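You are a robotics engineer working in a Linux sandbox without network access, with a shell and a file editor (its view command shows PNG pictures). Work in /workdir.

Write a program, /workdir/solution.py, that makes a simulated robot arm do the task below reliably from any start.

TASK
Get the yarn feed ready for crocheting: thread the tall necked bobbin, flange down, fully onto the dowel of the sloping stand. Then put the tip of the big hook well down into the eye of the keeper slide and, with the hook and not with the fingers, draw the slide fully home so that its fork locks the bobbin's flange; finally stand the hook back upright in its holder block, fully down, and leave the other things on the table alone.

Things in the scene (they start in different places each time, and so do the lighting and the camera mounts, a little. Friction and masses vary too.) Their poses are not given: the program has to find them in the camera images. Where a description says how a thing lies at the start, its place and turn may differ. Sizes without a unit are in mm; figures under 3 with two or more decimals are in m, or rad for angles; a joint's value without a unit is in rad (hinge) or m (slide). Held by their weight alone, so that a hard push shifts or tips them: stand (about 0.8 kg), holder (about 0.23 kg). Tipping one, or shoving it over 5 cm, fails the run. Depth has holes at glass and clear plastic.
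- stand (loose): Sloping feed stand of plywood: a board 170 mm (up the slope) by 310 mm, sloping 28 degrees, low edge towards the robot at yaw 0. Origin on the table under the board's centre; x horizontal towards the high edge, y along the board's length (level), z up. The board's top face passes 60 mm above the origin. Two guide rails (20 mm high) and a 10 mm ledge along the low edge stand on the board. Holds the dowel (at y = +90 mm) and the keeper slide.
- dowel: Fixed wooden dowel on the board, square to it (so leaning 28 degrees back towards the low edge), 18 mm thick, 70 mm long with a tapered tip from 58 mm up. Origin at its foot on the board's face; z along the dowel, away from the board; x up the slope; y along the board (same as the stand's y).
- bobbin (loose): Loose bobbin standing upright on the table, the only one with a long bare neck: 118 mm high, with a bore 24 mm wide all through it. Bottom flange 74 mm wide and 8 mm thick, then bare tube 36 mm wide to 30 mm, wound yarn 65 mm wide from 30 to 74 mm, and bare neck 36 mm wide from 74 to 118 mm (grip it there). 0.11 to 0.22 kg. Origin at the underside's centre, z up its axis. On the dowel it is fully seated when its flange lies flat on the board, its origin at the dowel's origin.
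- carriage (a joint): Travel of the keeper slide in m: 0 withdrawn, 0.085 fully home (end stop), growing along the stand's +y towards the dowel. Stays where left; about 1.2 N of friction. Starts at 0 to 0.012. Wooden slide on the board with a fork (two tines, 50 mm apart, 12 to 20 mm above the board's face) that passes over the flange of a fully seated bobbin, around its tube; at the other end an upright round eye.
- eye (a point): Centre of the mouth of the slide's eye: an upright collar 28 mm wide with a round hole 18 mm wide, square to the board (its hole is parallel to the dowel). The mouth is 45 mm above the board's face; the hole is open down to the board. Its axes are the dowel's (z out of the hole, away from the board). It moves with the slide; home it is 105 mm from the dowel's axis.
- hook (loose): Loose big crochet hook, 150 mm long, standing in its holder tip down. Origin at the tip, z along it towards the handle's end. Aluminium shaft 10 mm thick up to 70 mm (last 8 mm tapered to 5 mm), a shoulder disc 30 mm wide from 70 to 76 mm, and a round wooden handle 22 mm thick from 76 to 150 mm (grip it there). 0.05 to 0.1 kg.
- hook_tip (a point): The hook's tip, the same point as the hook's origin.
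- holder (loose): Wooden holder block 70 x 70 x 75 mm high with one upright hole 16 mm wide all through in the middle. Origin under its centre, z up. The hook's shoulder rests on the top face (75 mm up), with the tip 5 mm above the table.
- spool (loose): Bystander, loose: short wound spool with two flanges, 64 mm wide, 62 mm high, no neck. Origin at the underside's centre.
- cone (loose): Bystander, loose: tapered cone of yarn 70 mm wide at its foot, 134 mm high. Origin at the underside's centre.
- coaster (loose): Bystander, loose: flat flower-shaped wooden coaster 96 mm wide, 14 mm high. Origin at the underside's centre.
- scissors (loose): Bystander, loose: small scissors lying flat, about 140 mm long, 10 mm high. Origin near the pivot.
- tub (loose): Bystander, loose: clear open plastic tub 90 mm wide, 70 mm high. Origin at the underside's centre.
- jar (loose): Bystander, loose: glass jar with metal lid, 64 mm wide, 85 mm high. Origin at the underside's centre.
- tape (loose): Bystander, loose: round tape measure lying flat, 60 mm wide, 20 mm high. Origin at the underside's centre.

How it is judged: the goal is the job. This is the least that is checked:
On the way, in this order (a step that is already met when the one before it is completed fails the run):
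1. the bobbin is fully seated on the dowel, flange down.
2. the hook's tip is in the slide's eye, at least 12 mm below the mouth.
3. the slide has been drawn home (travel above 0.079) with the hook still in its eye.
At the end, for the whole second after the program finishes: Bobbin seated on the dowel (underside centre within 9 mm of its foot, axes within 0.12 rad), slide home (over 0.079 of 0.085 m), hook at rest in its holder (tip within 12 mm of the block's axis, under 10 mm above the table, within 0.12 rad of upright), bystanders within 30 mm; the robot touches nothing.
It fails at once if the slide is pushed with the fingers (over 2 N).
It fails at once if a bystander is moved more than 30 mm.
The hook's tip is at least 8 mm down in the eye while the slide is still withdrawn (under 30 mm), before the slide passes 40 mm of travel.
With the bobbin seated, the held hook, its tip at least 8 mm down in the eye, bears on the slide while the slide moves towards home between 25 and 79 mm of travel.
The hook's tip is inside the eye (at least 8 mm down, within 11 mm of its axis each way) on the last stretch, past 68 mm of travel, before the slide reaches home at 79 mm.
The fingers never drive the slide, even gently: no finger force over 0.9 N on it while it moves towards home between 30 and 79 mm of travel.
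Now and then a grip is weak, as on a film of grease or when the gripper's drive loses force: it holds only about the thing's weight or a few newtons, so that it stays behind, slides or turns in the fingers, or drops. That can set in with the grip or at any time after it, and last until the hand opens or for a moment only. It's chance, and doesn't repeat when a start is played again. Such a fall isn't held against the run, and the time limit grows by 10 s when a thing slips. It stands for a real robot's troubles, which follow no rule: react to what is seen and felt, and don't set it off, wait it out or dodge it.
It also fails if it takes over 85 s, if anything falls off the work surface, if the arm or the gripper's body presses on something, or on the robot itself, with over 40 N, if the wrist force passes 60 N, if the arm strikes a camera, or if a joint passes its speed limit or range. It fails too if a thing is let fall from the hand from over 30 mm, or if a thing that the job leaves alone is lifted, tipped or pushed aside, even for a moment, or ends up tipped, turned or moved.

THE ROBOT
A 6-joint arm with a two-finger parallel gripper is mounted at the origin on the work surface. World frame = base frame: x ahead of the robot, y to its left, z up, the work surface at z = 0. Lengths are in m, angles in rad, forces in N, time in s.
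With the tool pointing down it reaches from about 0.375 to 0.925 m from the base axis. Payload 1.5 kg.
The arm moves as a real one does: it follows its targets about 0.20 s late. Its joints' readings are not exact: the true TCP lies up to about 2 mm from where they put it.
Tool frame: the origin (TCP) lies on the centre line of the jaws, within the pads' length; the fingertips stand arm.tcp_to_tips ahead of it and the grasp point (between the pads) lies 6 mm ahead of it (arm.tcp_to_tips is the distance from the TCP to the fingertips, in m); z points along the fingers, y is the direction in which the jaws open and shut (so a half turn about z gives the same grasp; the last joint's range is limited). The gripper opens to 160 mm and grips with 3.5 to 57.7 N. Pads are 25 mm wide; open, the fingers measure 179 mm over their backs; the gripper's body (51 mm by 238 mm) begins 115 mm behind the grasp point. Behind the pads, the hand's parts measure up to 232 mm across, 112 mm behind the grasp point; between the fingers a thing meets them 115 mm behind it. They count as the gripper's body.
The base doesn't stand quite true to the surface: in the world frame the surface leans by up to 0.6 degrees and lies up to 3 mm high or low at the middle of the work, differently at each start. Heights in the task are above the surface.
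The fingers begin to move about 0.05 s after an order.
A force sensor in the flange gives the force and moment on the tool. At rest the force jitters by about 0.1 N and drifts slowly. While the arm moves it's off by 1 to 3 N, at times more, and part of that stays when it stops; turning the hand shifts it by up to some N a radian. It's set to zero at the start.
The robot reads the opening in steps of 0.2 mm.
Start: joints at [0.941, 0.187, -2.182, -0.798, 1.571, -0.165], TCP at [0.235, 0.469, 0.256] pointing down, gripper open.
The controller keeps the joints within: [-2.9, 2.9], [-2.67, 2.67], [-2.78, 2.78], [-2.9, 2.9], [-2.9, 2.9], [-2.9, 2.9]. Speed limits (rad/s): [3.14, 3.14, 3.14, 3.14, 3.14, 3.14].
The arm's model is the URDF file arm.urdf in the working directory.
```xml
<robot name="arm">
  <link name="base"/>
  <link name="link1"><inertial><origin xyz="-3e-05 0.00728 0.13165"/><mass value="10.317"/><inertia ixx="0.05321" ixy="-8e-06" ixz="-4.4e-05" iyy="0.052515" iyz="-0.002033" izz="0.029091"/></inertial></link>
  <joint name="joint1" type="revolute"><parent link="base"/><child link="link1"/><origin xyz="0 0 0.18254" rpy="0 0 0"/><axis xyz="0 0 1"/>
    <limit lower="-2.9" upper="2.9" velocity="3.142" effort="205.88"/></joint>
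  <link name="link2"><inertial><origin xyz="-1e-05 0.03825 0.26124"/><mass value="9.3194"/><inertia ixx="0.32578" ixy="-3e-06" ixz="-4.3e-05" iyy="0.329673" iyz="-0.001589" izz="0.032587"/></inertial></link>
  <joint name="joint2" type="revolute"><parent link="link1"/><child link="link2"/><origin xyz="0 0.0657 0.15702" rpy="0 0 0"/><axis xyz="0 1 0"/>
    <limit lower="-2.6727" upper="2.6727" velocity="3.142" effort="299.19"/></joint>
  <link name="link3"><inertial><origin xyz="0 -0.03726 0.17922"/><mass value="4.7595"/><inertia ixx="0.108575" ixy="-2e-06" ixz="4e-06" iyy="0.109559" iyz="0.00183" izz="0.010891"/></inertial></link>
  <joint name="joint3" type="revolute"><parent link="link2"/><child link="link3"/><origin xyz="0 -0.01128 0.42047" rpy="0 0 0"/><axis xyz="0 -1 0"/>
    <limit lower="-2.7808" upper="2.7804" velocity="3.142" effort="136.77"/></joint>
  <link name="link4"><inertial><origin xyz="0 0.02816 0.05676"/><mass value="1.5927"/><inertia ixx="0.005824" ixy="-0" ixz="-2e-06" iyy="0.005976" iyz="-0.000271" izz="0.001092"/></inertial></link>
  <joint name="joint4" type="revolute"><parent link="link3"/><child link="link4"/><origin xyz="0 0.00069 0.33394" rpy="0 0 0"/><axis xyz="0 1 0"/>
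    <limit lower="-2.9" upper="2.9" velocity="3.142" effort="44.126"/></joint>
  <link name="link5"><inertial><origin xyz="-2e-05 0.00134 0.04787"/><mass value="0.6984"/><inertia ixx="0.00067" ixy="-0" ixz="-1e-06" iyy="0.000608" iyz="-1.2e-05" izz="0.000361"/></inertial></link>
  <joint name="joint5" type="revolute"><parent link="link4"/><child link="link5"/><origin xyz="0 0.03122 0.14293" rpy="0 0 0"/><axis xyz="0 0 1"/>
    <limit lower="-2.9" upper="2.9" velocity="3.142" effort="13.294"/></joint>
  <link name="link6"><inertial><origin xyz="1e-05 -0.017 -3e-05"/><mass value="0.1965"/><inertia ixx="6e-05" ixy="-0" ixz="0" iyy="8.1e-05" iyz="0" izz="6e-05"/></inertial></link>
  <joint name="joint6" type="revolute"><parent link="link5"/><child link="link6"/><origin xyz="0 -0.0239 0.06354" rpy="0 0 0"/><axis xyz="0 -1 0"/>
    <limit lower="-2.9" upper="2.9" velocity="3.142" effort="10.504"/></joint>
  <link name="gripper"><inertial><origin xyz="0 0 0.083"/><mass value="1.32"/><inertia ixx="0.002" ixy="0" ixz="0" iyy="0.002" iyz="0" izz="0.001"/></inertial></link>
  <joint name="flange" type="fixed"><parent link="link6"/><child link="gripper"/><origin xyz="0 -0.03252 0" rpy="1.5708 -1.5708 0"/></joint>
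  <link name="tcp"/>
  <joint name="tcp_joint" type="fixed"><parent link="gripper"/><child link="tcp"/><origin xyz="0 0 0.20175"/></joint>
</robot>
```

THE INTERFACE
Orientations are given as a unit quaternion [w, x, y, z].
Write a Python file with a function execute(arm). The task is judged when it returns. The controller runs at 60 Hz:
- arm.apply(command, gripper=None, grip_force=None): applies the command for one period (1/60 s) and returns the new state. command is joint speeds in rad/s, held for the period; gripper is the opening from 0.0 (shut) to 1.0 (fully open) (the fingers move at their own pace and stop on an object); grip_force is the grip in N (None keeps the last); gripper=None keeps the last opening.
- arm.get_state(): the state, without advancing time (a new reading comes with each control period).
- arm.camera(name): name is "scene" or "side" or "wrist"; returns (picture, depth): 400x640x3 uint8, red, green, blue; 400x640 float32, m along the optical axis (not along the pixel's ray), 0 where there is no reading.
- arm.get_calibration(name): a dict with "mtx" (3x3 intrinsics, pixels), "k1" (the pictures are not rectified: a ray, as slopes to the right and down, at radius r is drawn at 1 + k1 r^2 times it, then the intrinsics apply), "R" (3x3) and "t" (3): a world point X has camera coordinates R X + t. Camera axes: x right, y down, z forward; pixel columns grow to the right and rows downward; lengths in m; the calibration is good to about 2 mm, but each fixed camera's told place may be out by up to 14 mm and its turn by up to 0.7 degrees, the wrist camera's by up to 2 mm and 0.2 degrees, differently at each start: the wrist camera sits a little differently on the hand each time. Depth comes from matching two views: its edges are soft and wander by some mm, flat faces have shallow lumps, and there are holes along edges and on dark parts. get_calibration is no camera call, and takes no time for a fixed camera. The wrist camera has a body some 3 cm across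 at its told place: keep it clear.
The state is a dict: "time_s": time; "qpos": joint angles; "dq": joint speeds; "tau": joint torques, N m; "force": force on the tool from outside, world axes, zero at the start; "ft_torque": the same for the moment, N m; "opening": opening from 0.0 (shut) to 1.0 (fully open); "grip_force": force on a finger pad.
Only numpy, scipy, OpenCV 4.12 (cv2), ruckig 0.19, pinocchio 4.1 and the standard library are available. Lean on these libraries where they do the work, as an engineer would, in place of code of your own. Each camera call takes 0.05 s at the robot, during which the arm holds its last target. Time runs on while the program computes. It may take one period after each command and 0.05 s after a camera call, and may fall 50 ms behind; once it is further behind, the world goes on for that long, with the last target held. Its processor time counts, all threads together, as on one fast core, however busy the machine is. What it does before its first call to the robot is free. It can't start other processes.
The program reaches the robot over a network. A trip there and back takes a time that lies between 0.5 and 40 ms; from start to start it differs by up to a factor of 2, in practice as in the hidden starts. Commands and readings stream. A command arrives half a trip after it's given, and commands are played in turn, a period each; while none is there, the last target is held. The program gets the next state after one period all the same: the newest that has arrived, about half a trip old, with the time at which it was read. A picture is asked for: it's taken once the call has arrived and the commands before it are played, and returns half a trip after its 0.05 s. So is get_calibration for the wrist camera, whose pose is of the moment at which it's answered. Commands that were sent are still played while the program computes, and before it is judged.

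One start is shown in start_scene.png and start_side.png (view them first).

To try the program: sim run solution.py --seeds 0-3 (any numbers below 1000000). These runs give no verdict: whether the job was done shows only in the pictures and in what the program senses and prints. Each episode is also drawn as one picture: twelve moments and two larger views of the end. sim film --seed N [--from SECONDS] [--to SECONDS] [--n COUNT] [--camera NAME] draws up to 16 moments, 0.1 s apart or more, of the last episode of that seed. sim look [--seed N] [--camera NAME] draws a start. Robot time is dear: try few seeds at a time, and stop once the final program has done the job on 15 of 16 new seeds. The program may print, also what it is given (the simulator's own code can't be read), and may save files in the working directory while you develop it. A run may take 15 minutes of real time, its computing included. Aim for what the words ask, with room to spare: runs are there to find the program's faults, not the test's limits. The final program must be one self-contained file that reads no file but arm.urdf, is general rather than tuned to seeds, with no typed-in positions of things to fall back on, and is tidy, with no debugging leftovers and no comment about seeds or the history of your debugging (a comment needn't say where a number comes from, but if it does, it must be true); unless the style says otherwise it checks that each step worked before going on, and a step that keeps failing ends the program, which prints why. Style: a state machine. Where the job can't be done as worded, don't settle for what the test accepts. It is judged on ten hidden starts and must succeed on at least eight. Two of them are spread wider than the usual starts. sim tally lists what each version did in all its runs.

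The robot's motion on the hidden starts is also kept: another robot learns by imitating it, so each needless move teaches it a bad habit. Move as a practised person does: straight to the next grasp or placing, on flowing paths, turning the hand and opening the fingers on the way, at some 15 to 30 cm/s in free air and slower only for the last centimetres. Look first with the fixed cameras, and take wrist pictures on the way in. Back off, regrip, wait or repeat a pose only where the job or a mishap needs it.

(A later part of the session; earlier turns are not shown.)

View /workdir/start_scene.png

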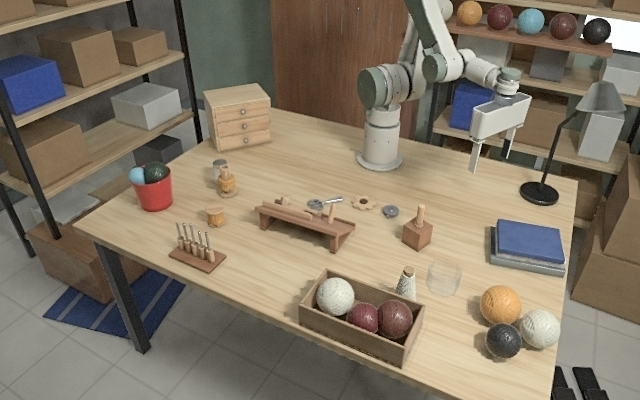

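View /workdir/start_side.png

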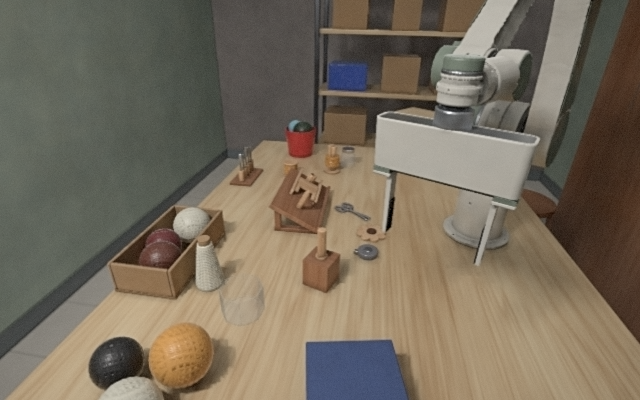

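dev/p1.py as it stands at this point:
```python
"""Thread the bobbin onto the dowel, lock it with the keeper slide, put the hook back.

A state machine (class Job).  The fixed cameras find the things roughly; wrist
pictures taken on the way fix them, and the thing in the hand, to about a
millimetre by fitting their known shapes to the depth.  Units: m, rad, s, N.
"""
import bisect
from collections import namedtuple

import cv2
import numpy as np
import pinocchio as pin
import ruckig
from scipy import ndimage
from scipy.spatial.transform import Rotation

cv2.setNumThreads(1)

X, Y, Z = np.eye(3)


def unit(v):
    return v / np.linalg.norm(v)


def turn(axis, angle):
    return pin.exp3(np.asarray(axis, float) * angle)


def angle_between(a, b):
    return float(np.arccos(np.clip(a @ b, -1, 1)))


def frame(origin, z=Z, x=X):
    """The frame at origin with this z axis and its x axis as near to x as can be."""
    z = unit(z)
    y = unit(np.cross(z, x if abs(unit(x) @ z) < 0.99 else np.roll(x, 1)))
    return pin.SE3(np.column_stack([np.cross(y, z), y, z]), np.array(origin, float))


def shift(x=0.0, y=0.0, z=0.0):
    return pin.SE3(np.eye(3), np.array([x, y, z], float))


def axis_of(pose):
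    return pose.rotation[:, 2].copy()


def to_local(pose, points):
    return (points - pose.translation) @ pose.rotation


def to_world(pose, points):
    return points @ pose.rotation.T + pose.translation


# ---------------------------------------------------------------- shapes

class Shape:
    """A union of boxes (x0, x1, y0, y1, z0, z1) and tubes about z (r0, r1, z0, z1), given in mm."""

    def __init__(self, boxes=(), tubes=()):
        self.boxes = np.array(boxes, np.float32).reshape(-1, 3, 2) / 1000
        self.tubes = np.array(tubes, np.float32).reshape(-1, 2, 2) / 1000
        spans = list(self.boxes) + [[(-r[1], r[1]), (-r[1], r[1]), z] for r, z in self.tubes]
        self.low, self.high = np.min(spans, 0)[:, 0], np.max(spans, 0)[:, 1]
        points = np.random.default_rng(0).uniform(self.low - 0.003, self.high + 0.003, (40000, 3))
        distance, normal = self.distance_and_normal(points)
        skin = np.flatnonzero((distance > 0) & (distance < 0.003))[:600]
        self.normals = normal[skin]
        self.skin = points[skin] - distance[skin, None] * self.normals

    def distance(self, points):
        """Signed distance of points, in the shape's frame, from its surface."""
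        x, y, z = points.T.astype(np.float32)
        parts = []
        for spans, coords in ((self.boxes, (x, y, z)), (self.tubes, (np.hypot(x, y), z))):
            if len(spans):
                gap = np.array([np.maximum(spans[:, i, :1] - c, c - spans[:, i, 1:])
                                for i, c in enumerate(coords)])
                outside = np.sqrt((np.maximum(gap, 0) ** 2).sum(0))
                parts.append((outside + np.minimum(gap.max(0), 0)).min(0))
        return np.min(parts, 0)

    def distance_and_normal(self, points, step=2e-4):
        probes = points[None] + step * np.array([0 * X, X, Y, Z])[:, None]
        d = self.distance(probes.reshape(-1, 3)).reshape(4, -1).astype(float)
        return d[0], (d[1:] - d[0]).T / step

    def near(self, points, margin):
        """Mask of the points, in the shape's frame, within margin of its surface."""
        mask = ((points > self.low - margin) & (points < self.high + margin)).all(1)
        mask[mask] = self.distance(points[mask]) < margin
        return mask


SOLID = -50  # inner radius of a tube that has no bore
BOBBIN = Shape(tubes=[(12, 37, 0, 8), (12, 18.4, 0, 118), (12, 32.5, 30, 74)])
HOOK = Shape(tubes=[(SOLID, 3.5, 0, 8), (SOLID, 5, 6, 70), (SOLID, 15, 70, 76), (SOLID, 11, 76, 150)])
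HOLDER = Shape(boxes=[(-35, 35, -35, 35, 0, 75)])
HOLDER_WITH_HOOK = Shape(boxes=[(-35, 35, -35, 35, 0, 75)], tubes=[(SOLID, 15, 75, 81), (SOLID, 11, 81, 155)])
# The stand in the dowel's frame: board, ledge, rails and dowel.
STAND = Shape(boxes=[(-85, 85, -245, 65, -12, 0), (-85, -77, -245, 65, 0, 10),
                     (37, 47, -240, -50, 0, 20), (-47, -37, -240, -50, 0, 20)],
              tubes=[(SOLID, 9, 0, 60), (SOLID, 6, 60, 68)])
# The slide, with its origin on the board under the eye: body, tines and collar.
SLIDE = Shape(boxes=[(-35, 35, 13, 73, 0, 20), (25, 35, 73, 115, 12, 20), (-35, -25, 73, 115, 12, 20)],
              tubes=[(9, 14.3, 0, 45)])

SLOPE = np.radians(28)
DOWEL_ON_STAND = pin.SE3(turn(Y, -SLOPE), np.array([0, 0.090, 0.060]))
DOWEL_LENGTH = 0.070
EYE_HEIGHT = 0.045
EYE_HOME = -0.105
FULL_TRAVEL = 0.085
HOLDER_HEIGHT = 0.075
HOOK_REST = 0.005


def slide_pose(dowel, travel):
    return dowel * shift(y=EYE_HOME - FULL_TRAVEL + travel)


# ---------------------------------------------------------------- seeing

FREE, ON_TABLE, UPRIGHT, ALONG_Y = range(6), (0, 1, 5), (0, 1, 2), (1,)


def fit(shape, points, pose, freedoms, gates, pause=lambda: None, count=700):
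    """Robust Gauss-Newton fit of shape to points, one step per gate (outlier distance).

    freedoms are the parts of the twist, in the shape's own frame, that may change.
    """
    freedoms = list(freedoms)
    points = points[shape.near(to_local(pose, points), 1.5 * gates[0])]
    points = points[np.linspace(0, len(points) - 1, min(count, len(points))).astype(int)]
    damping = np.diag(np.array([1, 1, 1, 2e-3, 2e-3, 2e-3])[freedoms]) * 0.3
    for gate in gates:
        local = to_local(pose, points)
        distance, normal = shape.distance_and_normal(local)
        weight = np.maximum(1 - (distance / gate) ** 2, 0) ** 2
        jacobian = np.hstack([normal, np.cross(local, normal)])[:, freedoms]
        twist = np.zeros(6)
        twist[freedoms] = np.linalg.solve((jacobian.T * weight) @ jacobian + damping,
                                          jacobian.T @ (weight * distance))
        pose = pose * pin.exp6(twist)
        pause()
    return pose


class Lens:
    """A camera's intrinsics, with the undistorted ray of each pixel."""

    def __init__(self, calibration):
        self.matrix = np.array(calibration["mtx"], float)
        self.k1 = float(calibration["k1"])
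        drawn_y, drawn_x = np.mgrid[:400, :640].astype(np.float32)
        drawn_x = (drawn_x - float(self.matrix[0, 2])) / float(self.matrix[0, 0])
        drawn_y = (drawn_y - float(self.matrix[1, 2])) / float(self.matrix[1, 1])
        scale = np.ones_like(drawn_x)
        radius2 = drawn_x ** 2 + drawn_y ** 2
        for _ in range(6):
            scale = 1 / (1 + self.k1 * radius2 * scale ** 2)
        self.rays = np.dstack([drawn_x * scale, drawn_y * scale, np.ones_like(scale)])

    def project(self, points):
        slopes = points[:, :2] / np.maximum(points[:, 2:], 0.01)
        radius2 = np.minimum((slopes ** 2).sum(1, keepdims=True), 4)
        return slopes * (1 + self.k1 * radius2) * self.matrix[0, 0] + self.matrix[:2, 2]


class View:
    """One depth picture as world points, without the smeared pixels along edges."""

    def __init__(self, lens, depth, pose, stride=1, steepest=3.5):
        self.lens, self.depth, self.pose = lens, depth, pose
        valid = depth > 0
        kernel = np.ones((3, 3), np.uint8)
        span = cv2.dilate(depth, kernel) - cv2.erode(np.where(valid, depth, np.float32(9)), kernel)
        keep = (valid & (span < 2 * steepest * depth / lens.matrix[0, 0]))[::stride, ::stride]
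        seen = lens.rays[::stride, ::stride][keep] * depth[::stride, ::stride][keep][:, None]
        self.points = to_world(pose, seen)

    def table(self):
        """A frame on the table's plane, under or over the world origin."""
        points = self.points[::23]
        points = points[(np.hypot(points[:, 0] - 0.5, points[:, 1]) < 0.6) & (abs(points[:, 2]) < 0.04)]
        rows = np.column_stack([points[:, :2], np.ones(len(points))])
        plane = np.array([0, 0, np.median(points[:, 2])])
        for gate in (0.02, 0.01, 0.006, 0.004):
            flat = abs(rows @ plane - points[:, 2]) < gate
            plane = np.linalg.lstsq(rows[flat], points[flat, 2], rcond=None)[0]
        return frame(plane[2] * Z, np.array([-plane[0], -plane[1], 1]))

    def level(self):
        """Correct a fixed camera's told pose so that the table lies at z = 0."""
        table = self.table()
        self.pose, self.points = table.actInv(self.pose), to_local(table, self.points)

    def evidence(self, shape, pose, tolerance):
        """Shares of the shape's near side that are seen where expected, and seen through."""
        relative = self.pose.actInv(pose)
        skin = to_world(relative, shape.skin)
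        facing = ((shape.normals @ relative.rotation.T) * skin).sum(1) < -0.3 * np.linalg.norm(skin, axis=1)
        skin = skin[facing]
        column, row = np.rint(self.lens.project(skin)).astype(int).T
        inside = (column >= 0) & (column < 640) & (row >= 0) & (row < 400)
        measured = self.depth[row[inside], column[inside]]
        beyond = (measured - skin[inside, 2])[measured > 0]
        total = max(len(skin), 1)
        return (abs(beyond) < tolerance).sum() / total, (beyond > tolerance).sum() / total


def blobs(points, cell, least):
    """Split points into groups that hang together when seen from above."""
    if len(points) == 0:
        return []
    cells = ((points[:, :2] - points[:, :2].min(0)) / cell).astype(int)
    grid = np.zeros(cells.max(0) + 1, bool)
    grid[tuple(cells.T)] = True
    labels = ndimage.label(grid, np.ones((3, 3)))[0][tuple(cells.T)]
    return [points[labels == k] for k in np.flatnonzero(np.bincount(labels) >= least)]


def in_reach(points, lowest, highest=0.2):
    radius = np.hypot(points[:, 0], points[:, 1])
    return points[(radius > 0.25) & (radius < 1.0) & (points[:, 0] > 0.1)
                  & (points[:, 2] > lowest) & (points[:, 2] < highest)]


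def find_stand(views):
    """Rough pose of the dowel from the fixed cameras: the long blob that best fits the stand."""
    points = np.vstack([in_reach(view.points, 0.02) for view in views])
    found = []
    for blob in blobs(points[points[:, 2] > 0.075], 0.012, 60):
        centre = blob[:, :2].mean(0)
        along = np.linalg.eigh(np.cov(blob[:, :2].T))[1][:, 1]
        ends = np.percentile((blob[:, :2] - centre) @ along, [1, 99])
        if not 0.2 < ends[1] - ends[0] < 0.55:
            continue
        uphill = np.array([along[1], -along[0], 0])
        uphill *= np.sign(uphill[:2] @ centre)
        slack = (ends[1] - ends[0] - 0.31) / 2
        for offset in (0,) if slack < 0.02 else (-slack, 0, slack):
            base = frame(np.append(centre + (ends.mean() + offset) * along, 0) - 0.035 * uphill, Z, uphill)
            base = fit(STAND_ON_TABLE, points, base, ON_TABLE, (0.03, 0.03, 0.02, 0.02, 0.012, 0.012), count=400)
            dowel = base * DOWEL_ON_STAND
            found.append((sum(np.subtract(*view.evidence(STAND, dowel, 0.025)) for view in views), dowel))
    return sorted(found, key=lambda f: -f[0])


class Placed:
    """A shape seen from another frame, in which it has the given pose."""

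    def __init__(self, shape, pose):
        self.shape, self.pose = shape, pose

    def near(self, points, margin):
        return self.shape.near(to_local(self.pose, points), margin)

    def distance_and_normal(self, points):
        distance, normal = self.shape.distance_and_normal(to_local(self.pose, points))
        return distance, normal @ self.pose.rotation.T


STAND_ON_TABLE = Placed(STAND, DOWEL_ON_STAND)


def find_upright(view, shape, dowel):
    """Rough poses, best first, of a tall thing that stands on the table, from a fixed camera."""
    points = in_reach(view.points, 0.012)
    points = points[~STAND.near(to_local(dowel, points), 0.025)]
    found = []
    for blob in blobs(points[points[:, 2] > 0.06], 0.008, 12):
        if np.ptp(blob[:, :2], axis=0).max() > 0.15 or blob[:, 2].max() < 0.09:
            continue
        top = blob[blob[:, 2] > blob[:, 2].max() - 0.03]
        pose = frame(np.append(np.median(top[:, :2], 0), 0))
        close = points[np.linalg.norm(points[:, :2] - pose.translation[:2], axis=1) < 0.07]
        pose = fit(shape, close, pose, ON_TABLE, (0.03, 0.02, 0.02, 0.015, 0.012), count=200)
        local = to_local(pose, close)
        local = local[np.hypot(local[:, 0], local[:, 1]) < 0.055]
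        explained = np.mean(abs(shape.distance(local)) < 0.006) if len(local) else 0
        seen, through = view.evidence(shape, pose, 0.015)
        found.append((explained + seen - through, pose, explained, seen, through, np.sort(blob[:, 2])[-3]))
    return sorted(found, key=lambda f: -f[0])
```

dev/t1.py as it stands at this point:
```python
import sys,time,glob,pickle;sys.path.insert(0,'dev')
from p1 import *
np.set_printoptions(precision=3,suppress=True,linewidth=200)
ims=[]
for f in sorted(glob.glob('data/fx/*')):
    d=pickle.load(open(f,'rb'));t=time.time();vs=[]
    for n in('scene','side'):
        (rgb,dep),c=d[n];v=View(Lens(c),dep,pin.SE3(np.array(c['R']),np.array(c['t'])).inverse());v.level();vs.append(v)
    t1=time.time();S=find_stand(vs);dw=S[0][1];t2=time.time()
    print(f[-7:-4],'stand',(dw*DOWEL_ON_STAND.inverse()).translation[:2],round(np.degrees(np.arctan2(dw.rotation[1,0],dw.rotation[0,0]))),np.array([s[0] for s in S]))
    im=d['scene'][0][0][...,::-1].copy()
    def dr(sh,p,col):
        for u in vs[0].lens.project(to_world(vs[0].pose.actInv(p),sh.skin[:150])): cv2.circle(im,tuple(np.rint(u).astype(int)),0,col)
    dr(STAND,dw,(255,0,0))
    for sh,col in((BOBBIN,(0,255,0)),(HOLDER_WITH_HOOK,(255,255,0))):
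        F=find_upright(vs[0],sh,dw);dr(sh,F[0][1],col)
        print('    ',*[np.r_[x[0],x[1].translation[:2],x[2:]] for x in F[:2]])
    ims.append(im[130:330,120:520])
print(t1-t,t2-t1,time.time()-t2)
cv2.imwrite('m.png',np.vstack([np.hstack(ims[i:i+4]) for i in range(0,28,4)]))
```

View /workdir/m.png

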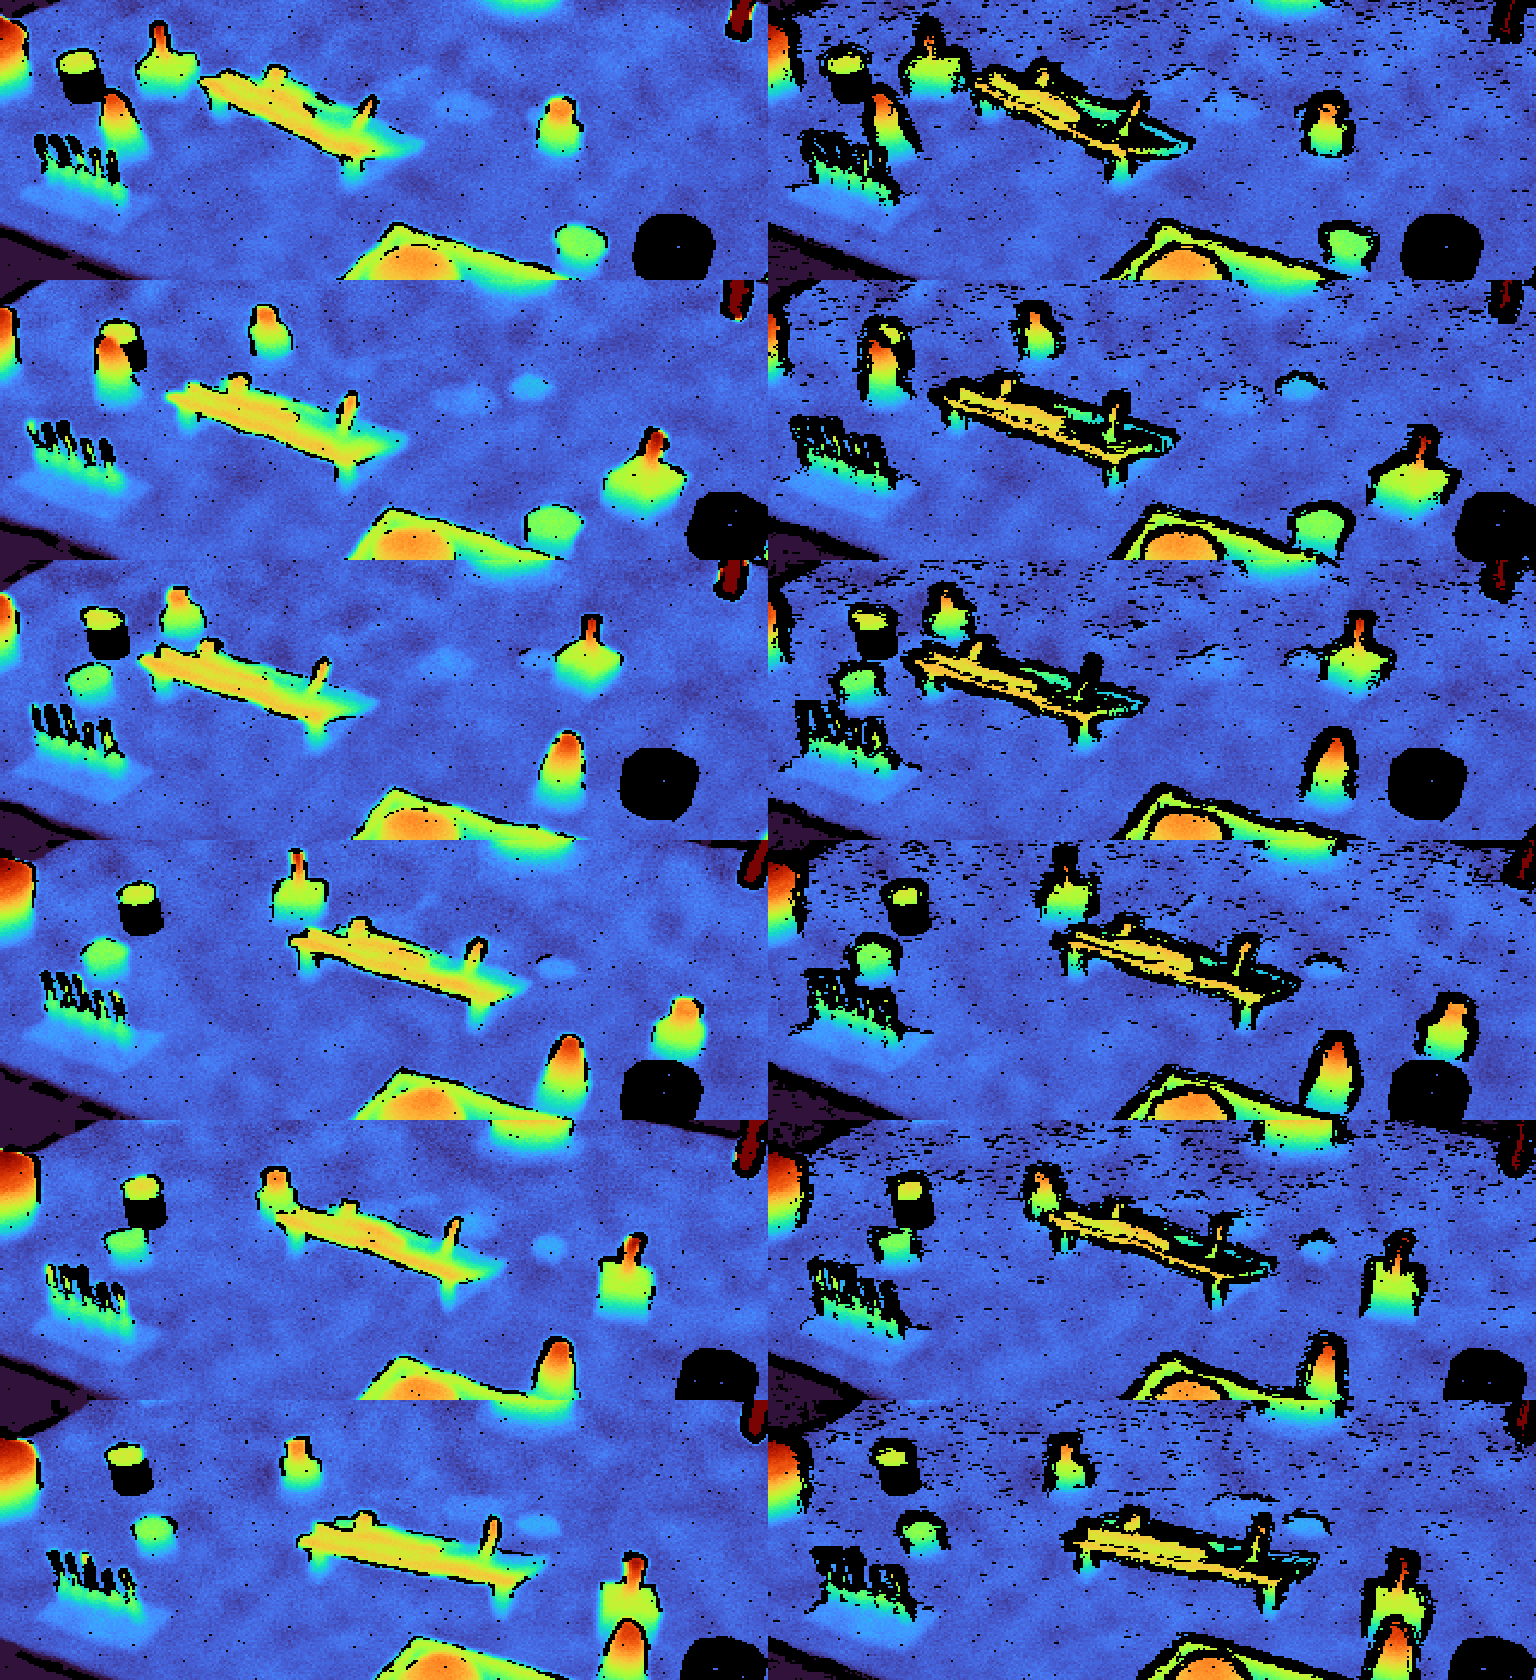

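```bash
cd /workdir; python3 - <<'E'
s=open('dev/p1.py').read()
a=s.index('def find_stand');b=s.index('class Placed');c=s.index('def find_upright')
s=s[:a]+s[b:c]+'''def peaks(points, cell=0.01, window=7):
    """The points that are the highest in their neighbourhood."""
    cells = tuple(((points[:, :2] - points[:, :2].min(0)) / cell).astype(int).T)
    heights = np.zeros(np.max(cells, 1) + 1)
    np.maximum.at(heights, cells, points[:, 2])
    return points[points[:, 2] == ndimage.maximum_filter(heights, window)[cells]]


def find_stand(views):
    """Rough pose of the dowel from the fixed cameras: the long blob that best fits the stand."""
    points = np.vstack([in_reach(view.points, 0.02) for view in views])
    found = []
    for blob in blobs(points[points[:, 2] > 0.08], 0.012, 60):
        centre = blob[:, :2].mean(0)
        along = np.linalg.eigh(np.cov(blob[:, :2].T))[1][:, 1]
        ends = np.percentile((blob[:, :2] - centre) @ along, [1, 99])
        if not 0.18 < ends[1] - ends[0] < 0.6:
            continue
        uphill = np.array([along[1], -along[0], 0])
        uphill *= np.sign(uphill[:2] @ centre)
        slack = max(abs(ends[1] - ends[0] - 0.31) / 2, 0.03)
        close = points[np.linalg.norm(points[:, :2] - centre, axis=1) < 0.3][::2]
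        for offset in (-slack, 0, slack):
            base = frame(np.append(centre + (ends.mean() + offset) * along, 0) - 0.035 * uphill, Z, uphill)
            base = fit(STAND_ON_TABLE, close, base, ON_TABLE, (0.04, 0.03, 0.03, 0.02, 0.02, 0.015), count=300)
            dowel = base * DOWEL_ON_STAND
            seen, through = np.mean([view.evidence(STAND, dowel, 0.03) for view in views], 0)
            local = to_local(base, close)
            local = local[(abs(local[:, 0]) < 0.1) & (abs(local[:, 1]) < 0.18)]
            explained = STAND_ON_TABLE.near(local, 0.022).sum() / max(len(local), 1)
            found.append((explained + seen - through, dowel))
    return sorted(found, key=lambda f: -f[0])


def find_upright(view, shape, dowel):
    """Rough poses, best first, of a tall thing that stands on the table, from a fixed camera."""
    points = in_reach(view.points, 0.012)
    found = []
    for top in peaks(points):
        short = shape.high[2] - top[2]
        if not -0.012 < short < 0.035 or STAND.distance(to_local(dowel, top[None]))[0] < 0.04:
            continue
        close = points[np.linalg.norm(points[:, :2] - top[:2], axis=1) < 0.09]
        pose = fit(shape, close, frame(top * (1, 1, 0)), ON_TABLE, (0.03, 0.02, 0.02, 0.015, 0.012), count=200)
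        local = to_local(pose, close)
        local = local[np.hypot(local[:, 0], local[:, 1]) < 0.06]
        explained = np.mean(abs(shape.distance(local)) < 0.007) if len(local) else 0
        seen, through = view.evidence(shape, pose, 0.015)
        found.append((explained + seen - through, pose, explained, seen, through, top[2]))
    return sorted(found, key=lambda f: -f[0])
'''
open('dev/p1.py','w').write(s)
E
sed -i 's/inverse());v.level/inverse(),1,5);v.level/; s/np.array(\[s\[0\] for s in S\]))/np.array([s[0] for s in S][:6]))/' dev/t1.py; python3 dev/t1.py
```

View /workdir/m.png

```text
000 stand [ 0.569 -0.091] -15 [1.558 1.54  1.524 0.888 0.81  0.625]
     [1.018 0.672 0.633 0.638 0.488 0.109 0.111] [0.938 0.854 0.225 0.6   0.418 0.08  0.111]
     [ 1.678  0.544 -0.363  0.926  0.803  0.052  0.153] [ 0.586  0.733 -0.314  0.583  0.357  0.354  0.131]
001 stand [0.476 0.073] 15 [1.393 1.37  1.365 1.085 1.073 1.045]
     [ 1.128  0.518 -0.296  0.841  0.49   0.203  0.115] [1.072 0.696 0.631 0.62  0.517 0.065 0.113]
     [1.655 0.494 0.414 0.969 0.786 0.1   0.15 ] [ 0.832  0.722 -0.581  0.308  0.628  0.103  0.166]
002 stand [ 0.507 -0.084] -15 [1.429 1.383 1.379 1.026 1.016 0.933]
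     [ 1.22   0.544 -0.319  0.864  0.53   0.174  0.116] [1.023 0.678 0.636 0.588 0.523 0.088 0.111]
     [1.672 0.492 0.38  0.961 0.785 0.075 0.157] [0.647 0.648 0.335 0.581 0.418 0.352 0.14 ]
003 stand [0.624 0.038] 3 [1.555 1.553 1.498 1.047 1.027 0.958]
     [1.51  0.477 0.244 0.963 0.609 0.061 0.12 ] [0.997 0.683 0.629 0.605 0.485 0.092 0.11 ]
     [ 1.6    0.527 -0.402  0.96   0.766  0.127  0.148] [0.862 0.474 0.242 0.698 0.526 0.362 0.12 ]
004 stand [ 0.601 -0.005] -12 [1.577 1.536 1.479 1.043 0.999 0.991]
     [1.091 0.677 0.631 0.62  0.525 0.054 0.115] [1.087 0.454 0.421 0.816 0.496 0.225 0.117]
     [ 1.562  0.425 -0.336  0.933  0.732  0.103  0.142] [ 0.913  0.718 -0.592  0.341  0.658  0.086  0.167]
005 stand [ 0.603 -0.037] -6 [1.502 1.492 1.432 1.013 0.978 0.943]
     [1.043 0.686 0.616 0.613 0.512 0.081 0.114] [0.932 0.428 0.42  0.848 0.429 0.345 0.118]
     [ 1.558  0.611 -0.307  0.945  0.74   0.127  0.152] [0.501 0.713 0.327 0.587 0.258 0.344 0.136]
006 stand [ 0.64 -0.08] -3 [1.36  1.36  1.271 1.067 1.04  0.978]
     [ 1.104  0.462 -0.246  0.868  0.455  0.218  0.119] [0.921 0.691 0.634 0.568 0.434 0.081 0.11 ]
     [1.751 0.57  0.402 0.966 0.855 0.07  0.158] [ 0.677  0.667 -0.38   0.577  0.485  0.385  0.137]
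007 stand [ 0.664 -0.036] -11 [1.573 1.535 1.525 1.083 1.021 0.981]
     [ 1.421  0.539 -0.437  0.928  0.565  0.073  0.113] [0.988 0.673 0.642 0.615 0.479 0.106 0.111]
     [1.794 0.545 0.303 0.99  0.863 0.058 0.153] [ 0.501  0.725 -0.347  0.481  0.347  0.326  0.138]
008 stand [ 0.571 -0.048] 11 [1.347 1.32  1.308 0.834 0.811 0.594]
     [1.445 0.473 0.362 0.952 0.565 0.073 0.116] [1.007 0.696 0.629 0.639 0.456 0.088 0.113]
     [ 1.622  0.499 -0.442  0.943  0.767  0.089  0.139] [ 0.238  0.703 -0.393  0.468  0.332  0.562  0.141]
009 stand [0.64  0.011] 8 [1.368 1.366 1.225 1.08  1.049 1.005]
     [1.165 0.676 0.636 0.676 0.542 0.054 0.115] [ 1.     0.494 -0.244  0.783  0.464  0.247  0.118]
     [1.831 0.534 0.246 0.99  0.872 0.031 0.149] [ 0.844  0.73  -0.33   0.623  0.497  0.276  0.132]
010 stand [0.512 0.062] -11 [1.615 1.487 1.476 1.059 1.054 1.007]
     [1.236 0.502 0.435 0.857 0.527 0.148 0.117] [0.959 0.687 0.65  0.58  0.452 0.073 0.11 ]
     [ 1.707  0.486 -0.232  0.983  0.807  0.083  0.148] [0.169 0.679 0.365 0.46  0.251 0.542 0.136]
011 stand [ 0.53  -0.036] -17 [1.355 1.327 1.309 1.039 1.023 0.959]
     [1.437 0.762 0.644 0.896 0.641 0.1   0.094] [1.127 0.681 0.714 0.751 0.481 0.105 0.104]
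     [ 1.489  0.383 -0.466  0.946  0.701  0.158  0.145] [ 0.339  0.736 -0.417  0.446  0.288  0.395  0.132]
012 stand [ 0.688 -0.05 ] -9 [1.667 1.661 1.505 1.086 1.063 1.06 ]
     [ 1.001  0.428 -0.23   0.809  0.47   0.278  0.118] [ 0.98   0.575 -0.417  0.927  0.224  0.171  0.09 ]
     [1.756 0.428 0.403 0.979 0.828 0.051 0.155] [ 0.57   0.743 -0.379  0.553  0.351  0.333  0.132]
013 stand [0.621 0.022] -7 [1.675 1.619 1.473 1.095 1.086 0.985]
     [1.077 0.68  0.635 0.648 0.483 0.054 0.113] [0.908 0.862 0.226 0.58  0.396 0.068 0.114]
     [ 1.599  0.472 -0.353  0.934  0.767  0.103  0.15 ] [ 0.721  0.71  -0.358  0.617  0.428  0.324  0.137]
014 stand [0.636 0.103] 10 [1.482 1.464 1.36  1.018 1.014 0.938]
     [ 1.154  0.353 -0.359  0.835  0.492  0.173  0.115] [1.101 0.68  0.64  0.66  0.506 0.065 0.112]
     [1.483 0.527 0.409 0.974 0.708 0.198 0.148] [0.454 0.719 0.357 0.626 0.176 0.348 0.138]
015 stand [0.573 0.128] -13 [1.632 1.533 1.489 1.116 1.1   1.059]
     [1.013 0.68  0.638 0.609 0.481 0.077 0.113] [0.935 0.861 0.229 0.583 0.424 0.072 0.117]
     [ 1.742  0.451 -0.243  0.97   0.83   0.059  0.15 ] [ 0.675  0.724 -0.33   0.588  0.397  0.31   0.139]
016 stand [0.592 0.031] -5 [1.489 1.465 1.395 1.064 1.047 1.005]
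     [ 1.127  0.55  -0.239  0.848  0.481  0.202  0.118] [1.06  0.688 0.643 0.598 0.523 0.062 0.115]
     [1.718 0.38  0.316 0.973 0.828 0.084 0.153] [ 0.809  0.721 -0.573  0.323  0.61   0.124  0.166]
017 stand [ 0.617 -0.151] -2 [1.444 1.434 1.255 1.074 1.013 0.966]
     [0.988 0.69  0.625 0.561 0.523 0.096 0.112] [ 0.866  0.594 -0.463  0.832  0.208  0.174  0.089]
     [1.762 0.352 0.253 0.974 0.854 0.066 0.148] [0.457 0.646 0.32  0.434 0.431 0.408 0.134]
018 stand [0.634 0.068] -13 [1.711 1.703 1.638 1.079 1.069 1.063]
     [ 1.354  0.376 -0.354  0.906  0.552  0.104  0.117] [1.072 0.685 0.639 0.606 0.512 0.046 0.117]
     [1.522 0.436 0.39  0.951 0.684 0.113 0.155] [ 0.483  0.749 -0.397  0.553  0.277  0.346  0.139]
019 stand [0.483 0.08 ] -18 [1.345 1.305 1.286 1.091 1.082 0.95 ]
     [1.223 0.68  0.73  0.847 0.477 0.101 0.1  ] [0.998 0.669 0.633 0.633 0.462 0.096 0.11 ]
     [1.586 0.565 0.346 0.963 0.726 0.102 0.152] [ 0.627  0.682 -0.338  0.517  0.467  0.357  0.135]
020 stand [0.482 0.097] 0 [1.449 1.441 1.429 0.255 0.251 0.223]
     [1.047 0.685 0.629 0.628 0.512 0.092 0.11 ] [0.941 0.867 0.214 0.567 0.43  0.056 0.114]
     [1.668 0.516 0.388 0.995 0.777 0.104 0.15 ] [ 0.653  0.675 -0.405  0.556  0.481  0.385  0.136]
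021 stand [ 0.484 -0.082] -11 [1.439 1.433 1.33  0.477 0.432 0.395]
     [1.068 0.687 0.63  0.641 0.515 0.088 0.111] [0.964 0.871 0.223 0.599 0.433 0.067 0.115]
     [ 1.423  0.566 -0.321  0.939  0.67   0.186  0.147] [ 0.606  0.678 -0.402  0.537  0.438  0.369  0.138]
022 stand [0.612 0.049] 3 [1.492 1.492 1.487 1.098 1.019 1.008]
     [ 1.345  0.443 -0.217  0.937  0.532  0.124  0.119] [1.    0.672 0.641 0.606 0.467 0.073 0.113]
     [1.542 0.465 0.373 0.951 0.743 0.152 0.152] [0.672 0.661 0.365 0.621 0.397 0.346 0.135]
023 stand [0.518 0.039] -12 [1.503 1.472 1.411 1.05  1.043 0.998]
     [ 1.108  0.565 -0.365  0.88   0.445  0.217  0.118] [1.066 0.676 0.633 0.591 0.552 0.077 0.112]
     [1.737 0.416 0.285 0.975 0.841 0.08  0.151] [ 0.583  0.732 -0.308  0.569  0.379  0.366  0.133]
024 stand [0.524 0.034] 0 [1.528 1.524 1.496 1.116 1.091 1.041]
     [ 1.167  0.436 -0.22   0.77   0.536  0.139  0.125] [1.03  0.682 0.63  0.589 0.513 0.073 0.115]
     [ 1.543  0.425 -0.227  0.957  0.707  0.121  0.125] [0.376 0.683 0.327 0.518 0.322 0.464 0.138]
025 stand [ 0.535 -0.084] -6 [1.458 1.439 1.379 1.099 1.043 1.021]
     [1.118 0.673 0.631 0.617 0.544 0.042 0.116] [1.059 0.684 0.729 0.718 0.433 0.092 0.1  ]
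     [ 1.493  0.333 -0.358  0.913  0.727  0.147  0.143] [ 0.971  0.692 -0.591  0.369  0.661  0.059  0.164]
026 stand [0.576 0.073] 5 [1.578 1.482 1.383 1.087 1.079 0.974]
     [0.981 0.682 0.637 0.587 0.49  0.097 0.111] [0.975 0.865 0.232 0.589 0.434 0.048 0.117]
     [1.285 0.578 0.367 0.899 0.548 0.162 0.152] [0.321 0.706 0.398 0.417 0.238 0.333 0.136]
027 stand [0.498 0.002] -3 [1.215 1.209 1.138 1.021 1.015 0.886]
     [0.985 0.877 0.236 0.621 0.435 0.071 0.113] [0.978 0.694 0.643 0.583 0.46  0.065 0.113]
     [1.529 0.467 0.341 0.963 0.731 0.165 0.155] [ 0.728  0.721 -0.578  0.272  0.49   0.034  0.167]
0.0506587028503418 0.03896784782409668 0.0323178768157959
```

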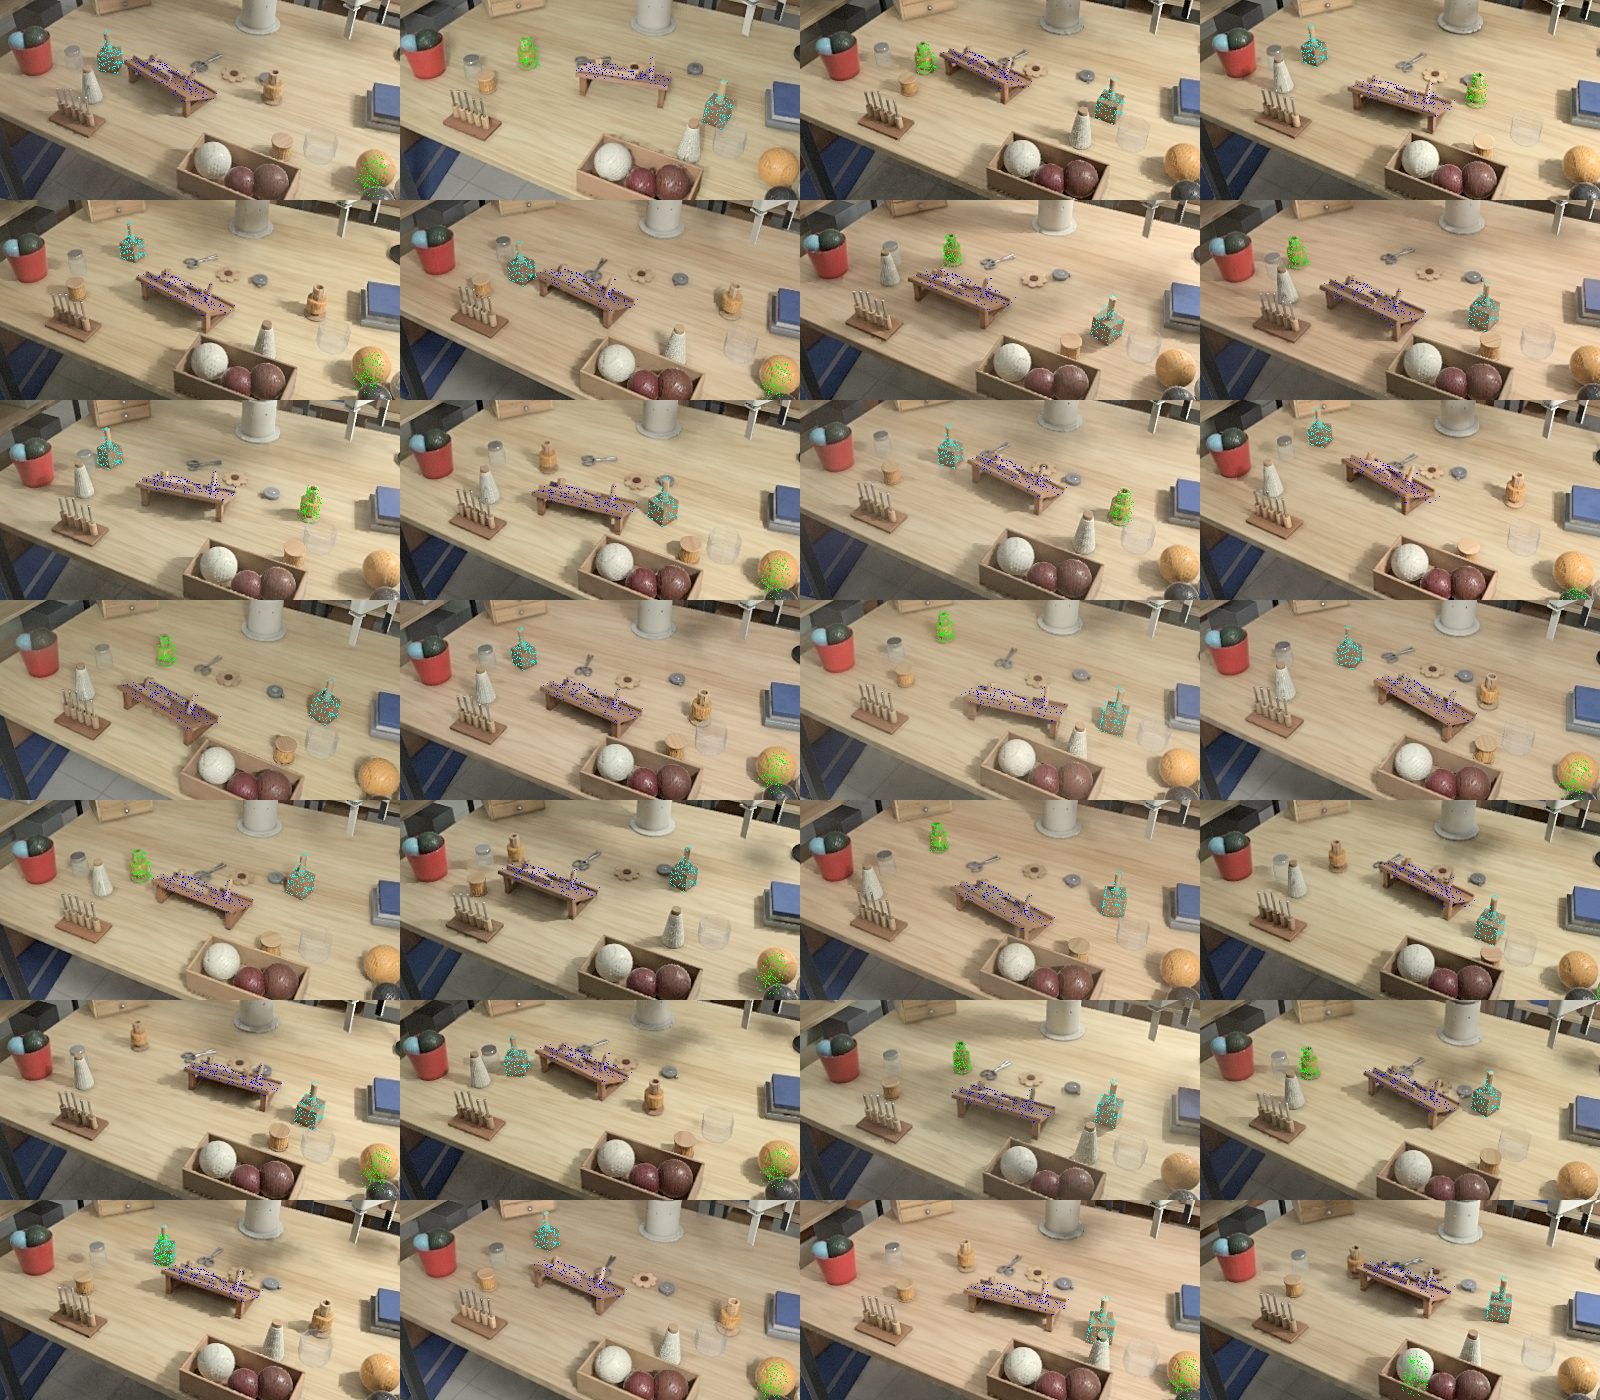

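```bash
cd /workdir; python3 - <<'E'
s=open('dev/p1.py').read()
a=s.index('def find_stand')
s=s[:a]+'''def likeness(view, shape, pose, local):
    """How well the shape at pose accounts for the points around it (given in its frame): 2 at best."""
    seen, through = view.evidence(shape, pose, 0.015)
    return shape.near(local, 0.008).sum() / max(len(local), 5) + seen - through


def find_stand(views):
    """Rough pose of the dowel from the fixed cameras: the long blob that is most like the stand."""
    clouds = [in_reach(view.points, 0.02) for view in views]
    points = np.vstack(clouds)
    found = []
    for blob in blobs(points[points[:, 2] > 0.08], 0.012, 60):
        centre = blob[:, :2].mean(0)
        along = np.linalg.eigh(np.cov(blob[:, :2].T))[1][:, 1]
        ends = np.percentile((blob[:, :2] - centre) @ along, [1, 99])
        if not 0.18 < ends[1] - ends[0] < 0.6:
            continue
        uphill = np.array([along[1], -along[0], 0])
        uphill *= np.sign(uphill[:2] @ centre)
        slack = max(abs(ends[1] - ends[0] - 0.31) / 2, 0.03)
        closes = [cloud[np.linalg.norm(cloud[:, :2] - centre, axis=1) < 0.3] for cloud in clouds]
        for offset in (-slack, 0, slack):
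            base = frame(np.append(centre + (ends.mean() + offset) * along, 0) - 0.035 * uphill, Z, uphill)
            base = fit(STAND_ON_TABLE, np.vstack(closes)[::2], base, ON_TABLE, (0.04, 0.03, 0.03, 0.02), count=300)
            score = 0
            for view, close in zip(views, closes):
                dowel = fit(STAND_ON_TABLE, close, base, ON_TABLE, (0.02, 0.015, 0.012), count=300) * DOWEL_ON_STAND
                local = to_local(dowel, close)
                local = local[(abs(local[:, 0]) < 0.1) & (abs(local[:, 1] + 0.09) < 0.17) & (local[:, 2] > -0.015)]
                score += likeness(view, STAND_OUTLINE, dowel, local) / len(views)
            found.append((score, base * DOWEL_ON_STAND))
    return sorted(found, key=lambda f: -f[0])


def find_upright(view, shape, dowel):
    """Rough poses, best first, of a tall thing that stands on the table, from a fixed camera."""
    points = in_reach(view.points, 0.012)
    found = []
    for top in peaks(points):
        short = shape.high[2] - top[2]
        if not -0.012 < short < 0.035 or STAND.distance(to_local(dowel, top[None]))[0] < 0.03:
            continue
        close = points[np.linalg.norm(points[:, :2] - top[:2], axis=1) < 0.09]
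        head = close[(close[:, 2] > top[2] - 0.03) & (np.linalg.norm(close - top, axis=1) < 0.05)]
        pose = frame(np.median(head, 0) * (1, 1, 0) + 0.01 * unit((top - view.pose.translation) * (1, 1, 0)))
        pose = fit(shape, close, pose, ON_TABLE, (0.03, 0.02, 0.02, 0.015, 0.012), count=200)
        local = to_local(pose, close)
        local = local[(np.hypot(local[:, 0], local[:, 1]) < 0.06) & (local[:, 2] > 0.082)]
        found.append((likeness(view, shape, pose, local), pose, top[2]))
    return sorted(found, key=lambda f: -f[0])
'''
s=s.replace('''
SLOPE =''','''# What the distant fixed cameras make of them.
BOBBIN_OUTLINE = Shape(tubes=[(SOLID, 32.5, 0, 74), (SOLID, 18, 0, 118)])
STAND_OUTLINE = Shape(boxes=[(-85, 85, -245, 65, -12, 0), (-47, 47, -200, -50, 0, 20)], tubes=[(SOLID, 9, 0, 66)])

SLOPE =''').replace("Placed(STAND,","Placed(STAND_OUTLINE,")
open('dev/p1.py','w').write(s)
E
sed -i 's/((BOBBIN,/((BOBBIN_OUTLINE,/; s/for x in F\[:2\]\])/for x in F[:2]],end="");/; s/^    ims.append/    print();ims.append/' dev/t1.py; python3 dev/t1.py
```

```text
000 stand [ 0.567 -0.094] -14 [1.469 1.401 1.189 0.38  0.324 0.261]
     [1.523 0.437 0.247 0.115] [ 1.026  0.615 -0.482  0.09 ]     [ 1.616  0.545 -0.362  0.153] [ 0.67   0.732 -0.314  0.131]
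001 stand [0.475 0.071] 14 [1.444 1.394 1.103 0.493 0.469 0.443]
     [ 1.262  0.516 -0.307  0.115] [1.053 0.874 0.226 0.114]     [1.632 0.494 0.414 0.15 ] [ 0.601  0.725 -0.583  0.166]
002 stand [ 0.511 -0.088] -11 [1.342 1.306 1.054 0.538 0.444 0.441]
     [ 1.484  0.541 -0.327  0.116] [0.986 0.861 0.237 0.115]     [1.651 0.492 0.38  0.157] [0.32  0.647 0.334 0.14 ]
003 stand [0.622 0.038] 2 [1.501 1.493 1.264 0.533 0.526 0.446]
     [1.657 0.476 0.242 0.12 ] [0.969 0.868 0.22  0.113]     [ 1.628  0.528 -0.403  0.148] [ 0.679  0.717 -0.599  0.166]
004 stand [ 0.599 -0.005] -12 [1.507 1.217 1.203 0.48  0.418 0.411]
     [1.629 0.445 0.41  0.117] [1.059 0.676 0.629 0.115]     [ 1.63   0.425 -0.336  0.142] [ 0.692  0.721 -0.594  0.167]
005 stand [ 0.602 -0.039] -6 [1.597 1.533 1.345 0.515 0.462 0.375]
     [1.405 0.412 0.41  0.118] [1.022 0.684 0.619 0.114]     [ 1.598  0.611 -0.307  0.152] [0.758 0.71  0.326 0.136]
006 stand [ 0.64 -0.08] -3 [1.381 1.34  1.129 0.54  0.512 0.452]
     [ 1.366  0.453 -0.244  0.119] [0.979 0.692 0.628 0.11 ]     [1.777 0.57  0.402 0.158] [ 0.747  0.665 -0.38   0.137]
007 stand [ 0.668 -0.039] -9 [1.574 1.323 1.215 0.6   0.541 0.456]
     [ 1.362  0.536 -0.438  0.113] [0.951 0.853 0.232 0.112]     [1.801 0.545 0.303 0.153] [ 0.757  0.732 -0.345  0.138]
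008 stand [ 0.568 -0.049] 10 [1.488 1.464 1.433 0.381 0.305 0.215]
     [1.499 0.472 0.362 0.116] [1.39  0.42  0.601 0.085]     [ 1.626  0.499 -0.442  0.139] [ 0.368  0.696 -0.402  0.141]
009 stand [0.639 0.008] 8 [1.522 1.505 1.187 0.48  0.458 0.433]
     [ 1.463  0.483 -0.244  0.118] [1.365 0.371 0.736 0.084]     [1.81  0.534 0.245 0.149] [ 0.451  0.728 -0.329  0.132]
010 stand [0.513 0.061] -10 [1.542 1.299 1.224 0.515 0.455 0.447]
     [1.603 0.496 0.428 0.117] [1.025 0.869 0.238 0.115]     [ 1.693  0.486 -0.232  0.148] [0.199 0.664 0.369 0.136]
011 stand [ 0.53  -0.046] -14 [1.228 1.209 1.044 0.545 0.536 0.466]
     [1.68  0.369 0.36  0.119] [1.375 0.366 0.72  0.086]     [ 1.445  0.383 -0.466  0.145] [ 0.267  0.735 -0.419  0.132]
012 stand [ 0.687 -0.051] -9 [1.593 1.555 1.41  0.568 0.524 0.513]
     [ 1.466  0.42  -0.243  0.118] [ 1.012  0.57  -0.423  0.09 ]     [1.77  0.428 0.403 0.155] [ 0.381  0.746 -0.379  0.132]
013 stand [0.622 0.022] -7 [1.569 1.376 1.088 0.531 0.468 0.461]
     [1.558 0.5   0.367 0.117] [1.148 0.68  0.634 0.113]     [ 1.684  0.472 -0.353  0.15 ] [ 0.302  0.714 -0.358  0.137]
014 stand [0.635 0.102] 10 [1.472 1.435 1.137 0.51  0.478 0.411]
     [ 1.073  0.351 -0.366  0.115] [1.048 0.68  0.639 0.112]     [1.568 0.527 0.41  0.148] [0.846 0.719 0.353 0.138]
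015 stand [0.572 0.127] -13 [1.596 1.346 1.251 0.557 0.529 0.447]
     [1.512 0.43  0.301 0.116] [0.995 0.68  0.639 0.113]     [ 1.75   0.451 -0.243  0.15 ] [ 0.554  0.724 -0.33   0.139]
016 stand [0.591 0.031] -5 [1.439 1.4   1.104 0.541 0.472 0.458]
     [ 1.473  0.544 -0.252  0.118] [1.016 0.688 0.645 0.115]     [1.786 0.381 0.315 0.153] [ 0.565  0.723 -0.573  0.166]
017 stand [ 0.615 -0.152] -4 [1.571 1.539 1.276 0.577 0.507 0.502]
     [ 1.336  0.504 -0.375  0.117] [0.979 0.88  0.221 0.115]     [1.762 0.352 0.253 0.148] [0.489 0.642 0.323 0.134]
018 stand [0.635 0.067] -12 [1.642 1.637 1.251 0.523 0.437 0.403]
     [ 1.435  0.375 -0.362  0.117] [1.199 0.689 0.644 0.084]     [1.624 0.435 0.393 0.155] [ 0.666  0.744 -0.397  0.139]
019 stand [0.487 0.078] -16 [1.346 1.009 0.989 0.52  0.508 0.375]
     [ 1.497  0.479 -0.301  0.122] [ 0.993  0.633 -0.436  0.092]     [1.605 0.565 0.346 0.152] [ 0.456  0.677 -0.34   0.135]
020 stand [0.482 0.104] 0 [ 1.468  1.402  1.309 -0.177 -0.189 -0.195]
     [ 1.218  0.381 -0.359  0.118] [1.053 0.867 0.216 0.114]     [1.634 0.516 0.388 0.15 ] [ 0.498  0.674 -0.408  0.136]
021 stand [ 0.482 -0.088] -12 [1.508 1.406 1.284 0.215 0.2   0.029]
     [1.669 0.553 0.216 0.115] [0.992 0.686 0.63  0.111]     [ 1.479  0.567 -0.323  0.147] [ 0.439  0.678 -0.405  0.138]
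022 stand [0.612 0.049] 3 [1.469 1.357 1.211 0.506 0.465 0.456]
     [ 1.44   0.442 -0.219  0.119] [ 0.98   0.588 -0.442  0.094]     [1.5   0.465 0.372 0.152] [0.443 0.662 0.365 0.135]
023 stand [0.518 0.04 ] -12 [1.541 1.44  1.059 0.492 0.466 0.463]
     [ 1.347  0.555 -0.365  0.118] [0.963 0.862 0.228 0.116]     [1.743 0.416 0.285 0.151] [ 0.488  0.728 -0.308  0.133]
024 stand [0.522 0.022] 0 [1.561 1.431 1.247 0.533 0.475 0.451]
     [ 1.518  0.431 -0.222  0.125] [1.51  0.509 0.419 0.115]     [ 1.586  0.425 -0.227  0.125] [0.312 0.678 0.324 0.138]
025 stand [ 0.535 -0.084] -6 [1.4   1.394 1.106 0.518 0.493 0.41 ]
     [1.458 0.461 0.448 0.114] [1.047 0.673 0.629 0.116]     [ 1.452  0.333 -0.358  0.143] [ 0.756  0.691 -0.593  0.164]
026 stand [0.576 0.062] 5 [1.531 1.425 1.254 0.517 0.488 0.456]
     [ 1.425  0.438 -0.214  0.116] [1.288 0.374 0.737 0.086]     [1.4   0.576 0.363 0.152] [0.707 0.715 0.398 0.136]
027 stand [ 0.494 -0.01 ] -4 [1.223 1.192 0.902 0.535 0.492 0.406]
     [ 1.335  0.487 -0.216  0.116] [0.999 0.876 0.234 0.113]     [1.514 0.467 0.342 0.155] [0.847 0.732 0.337 0.133]
0.0516657829284668 0.053218841552734375 0.036127328872680664
```

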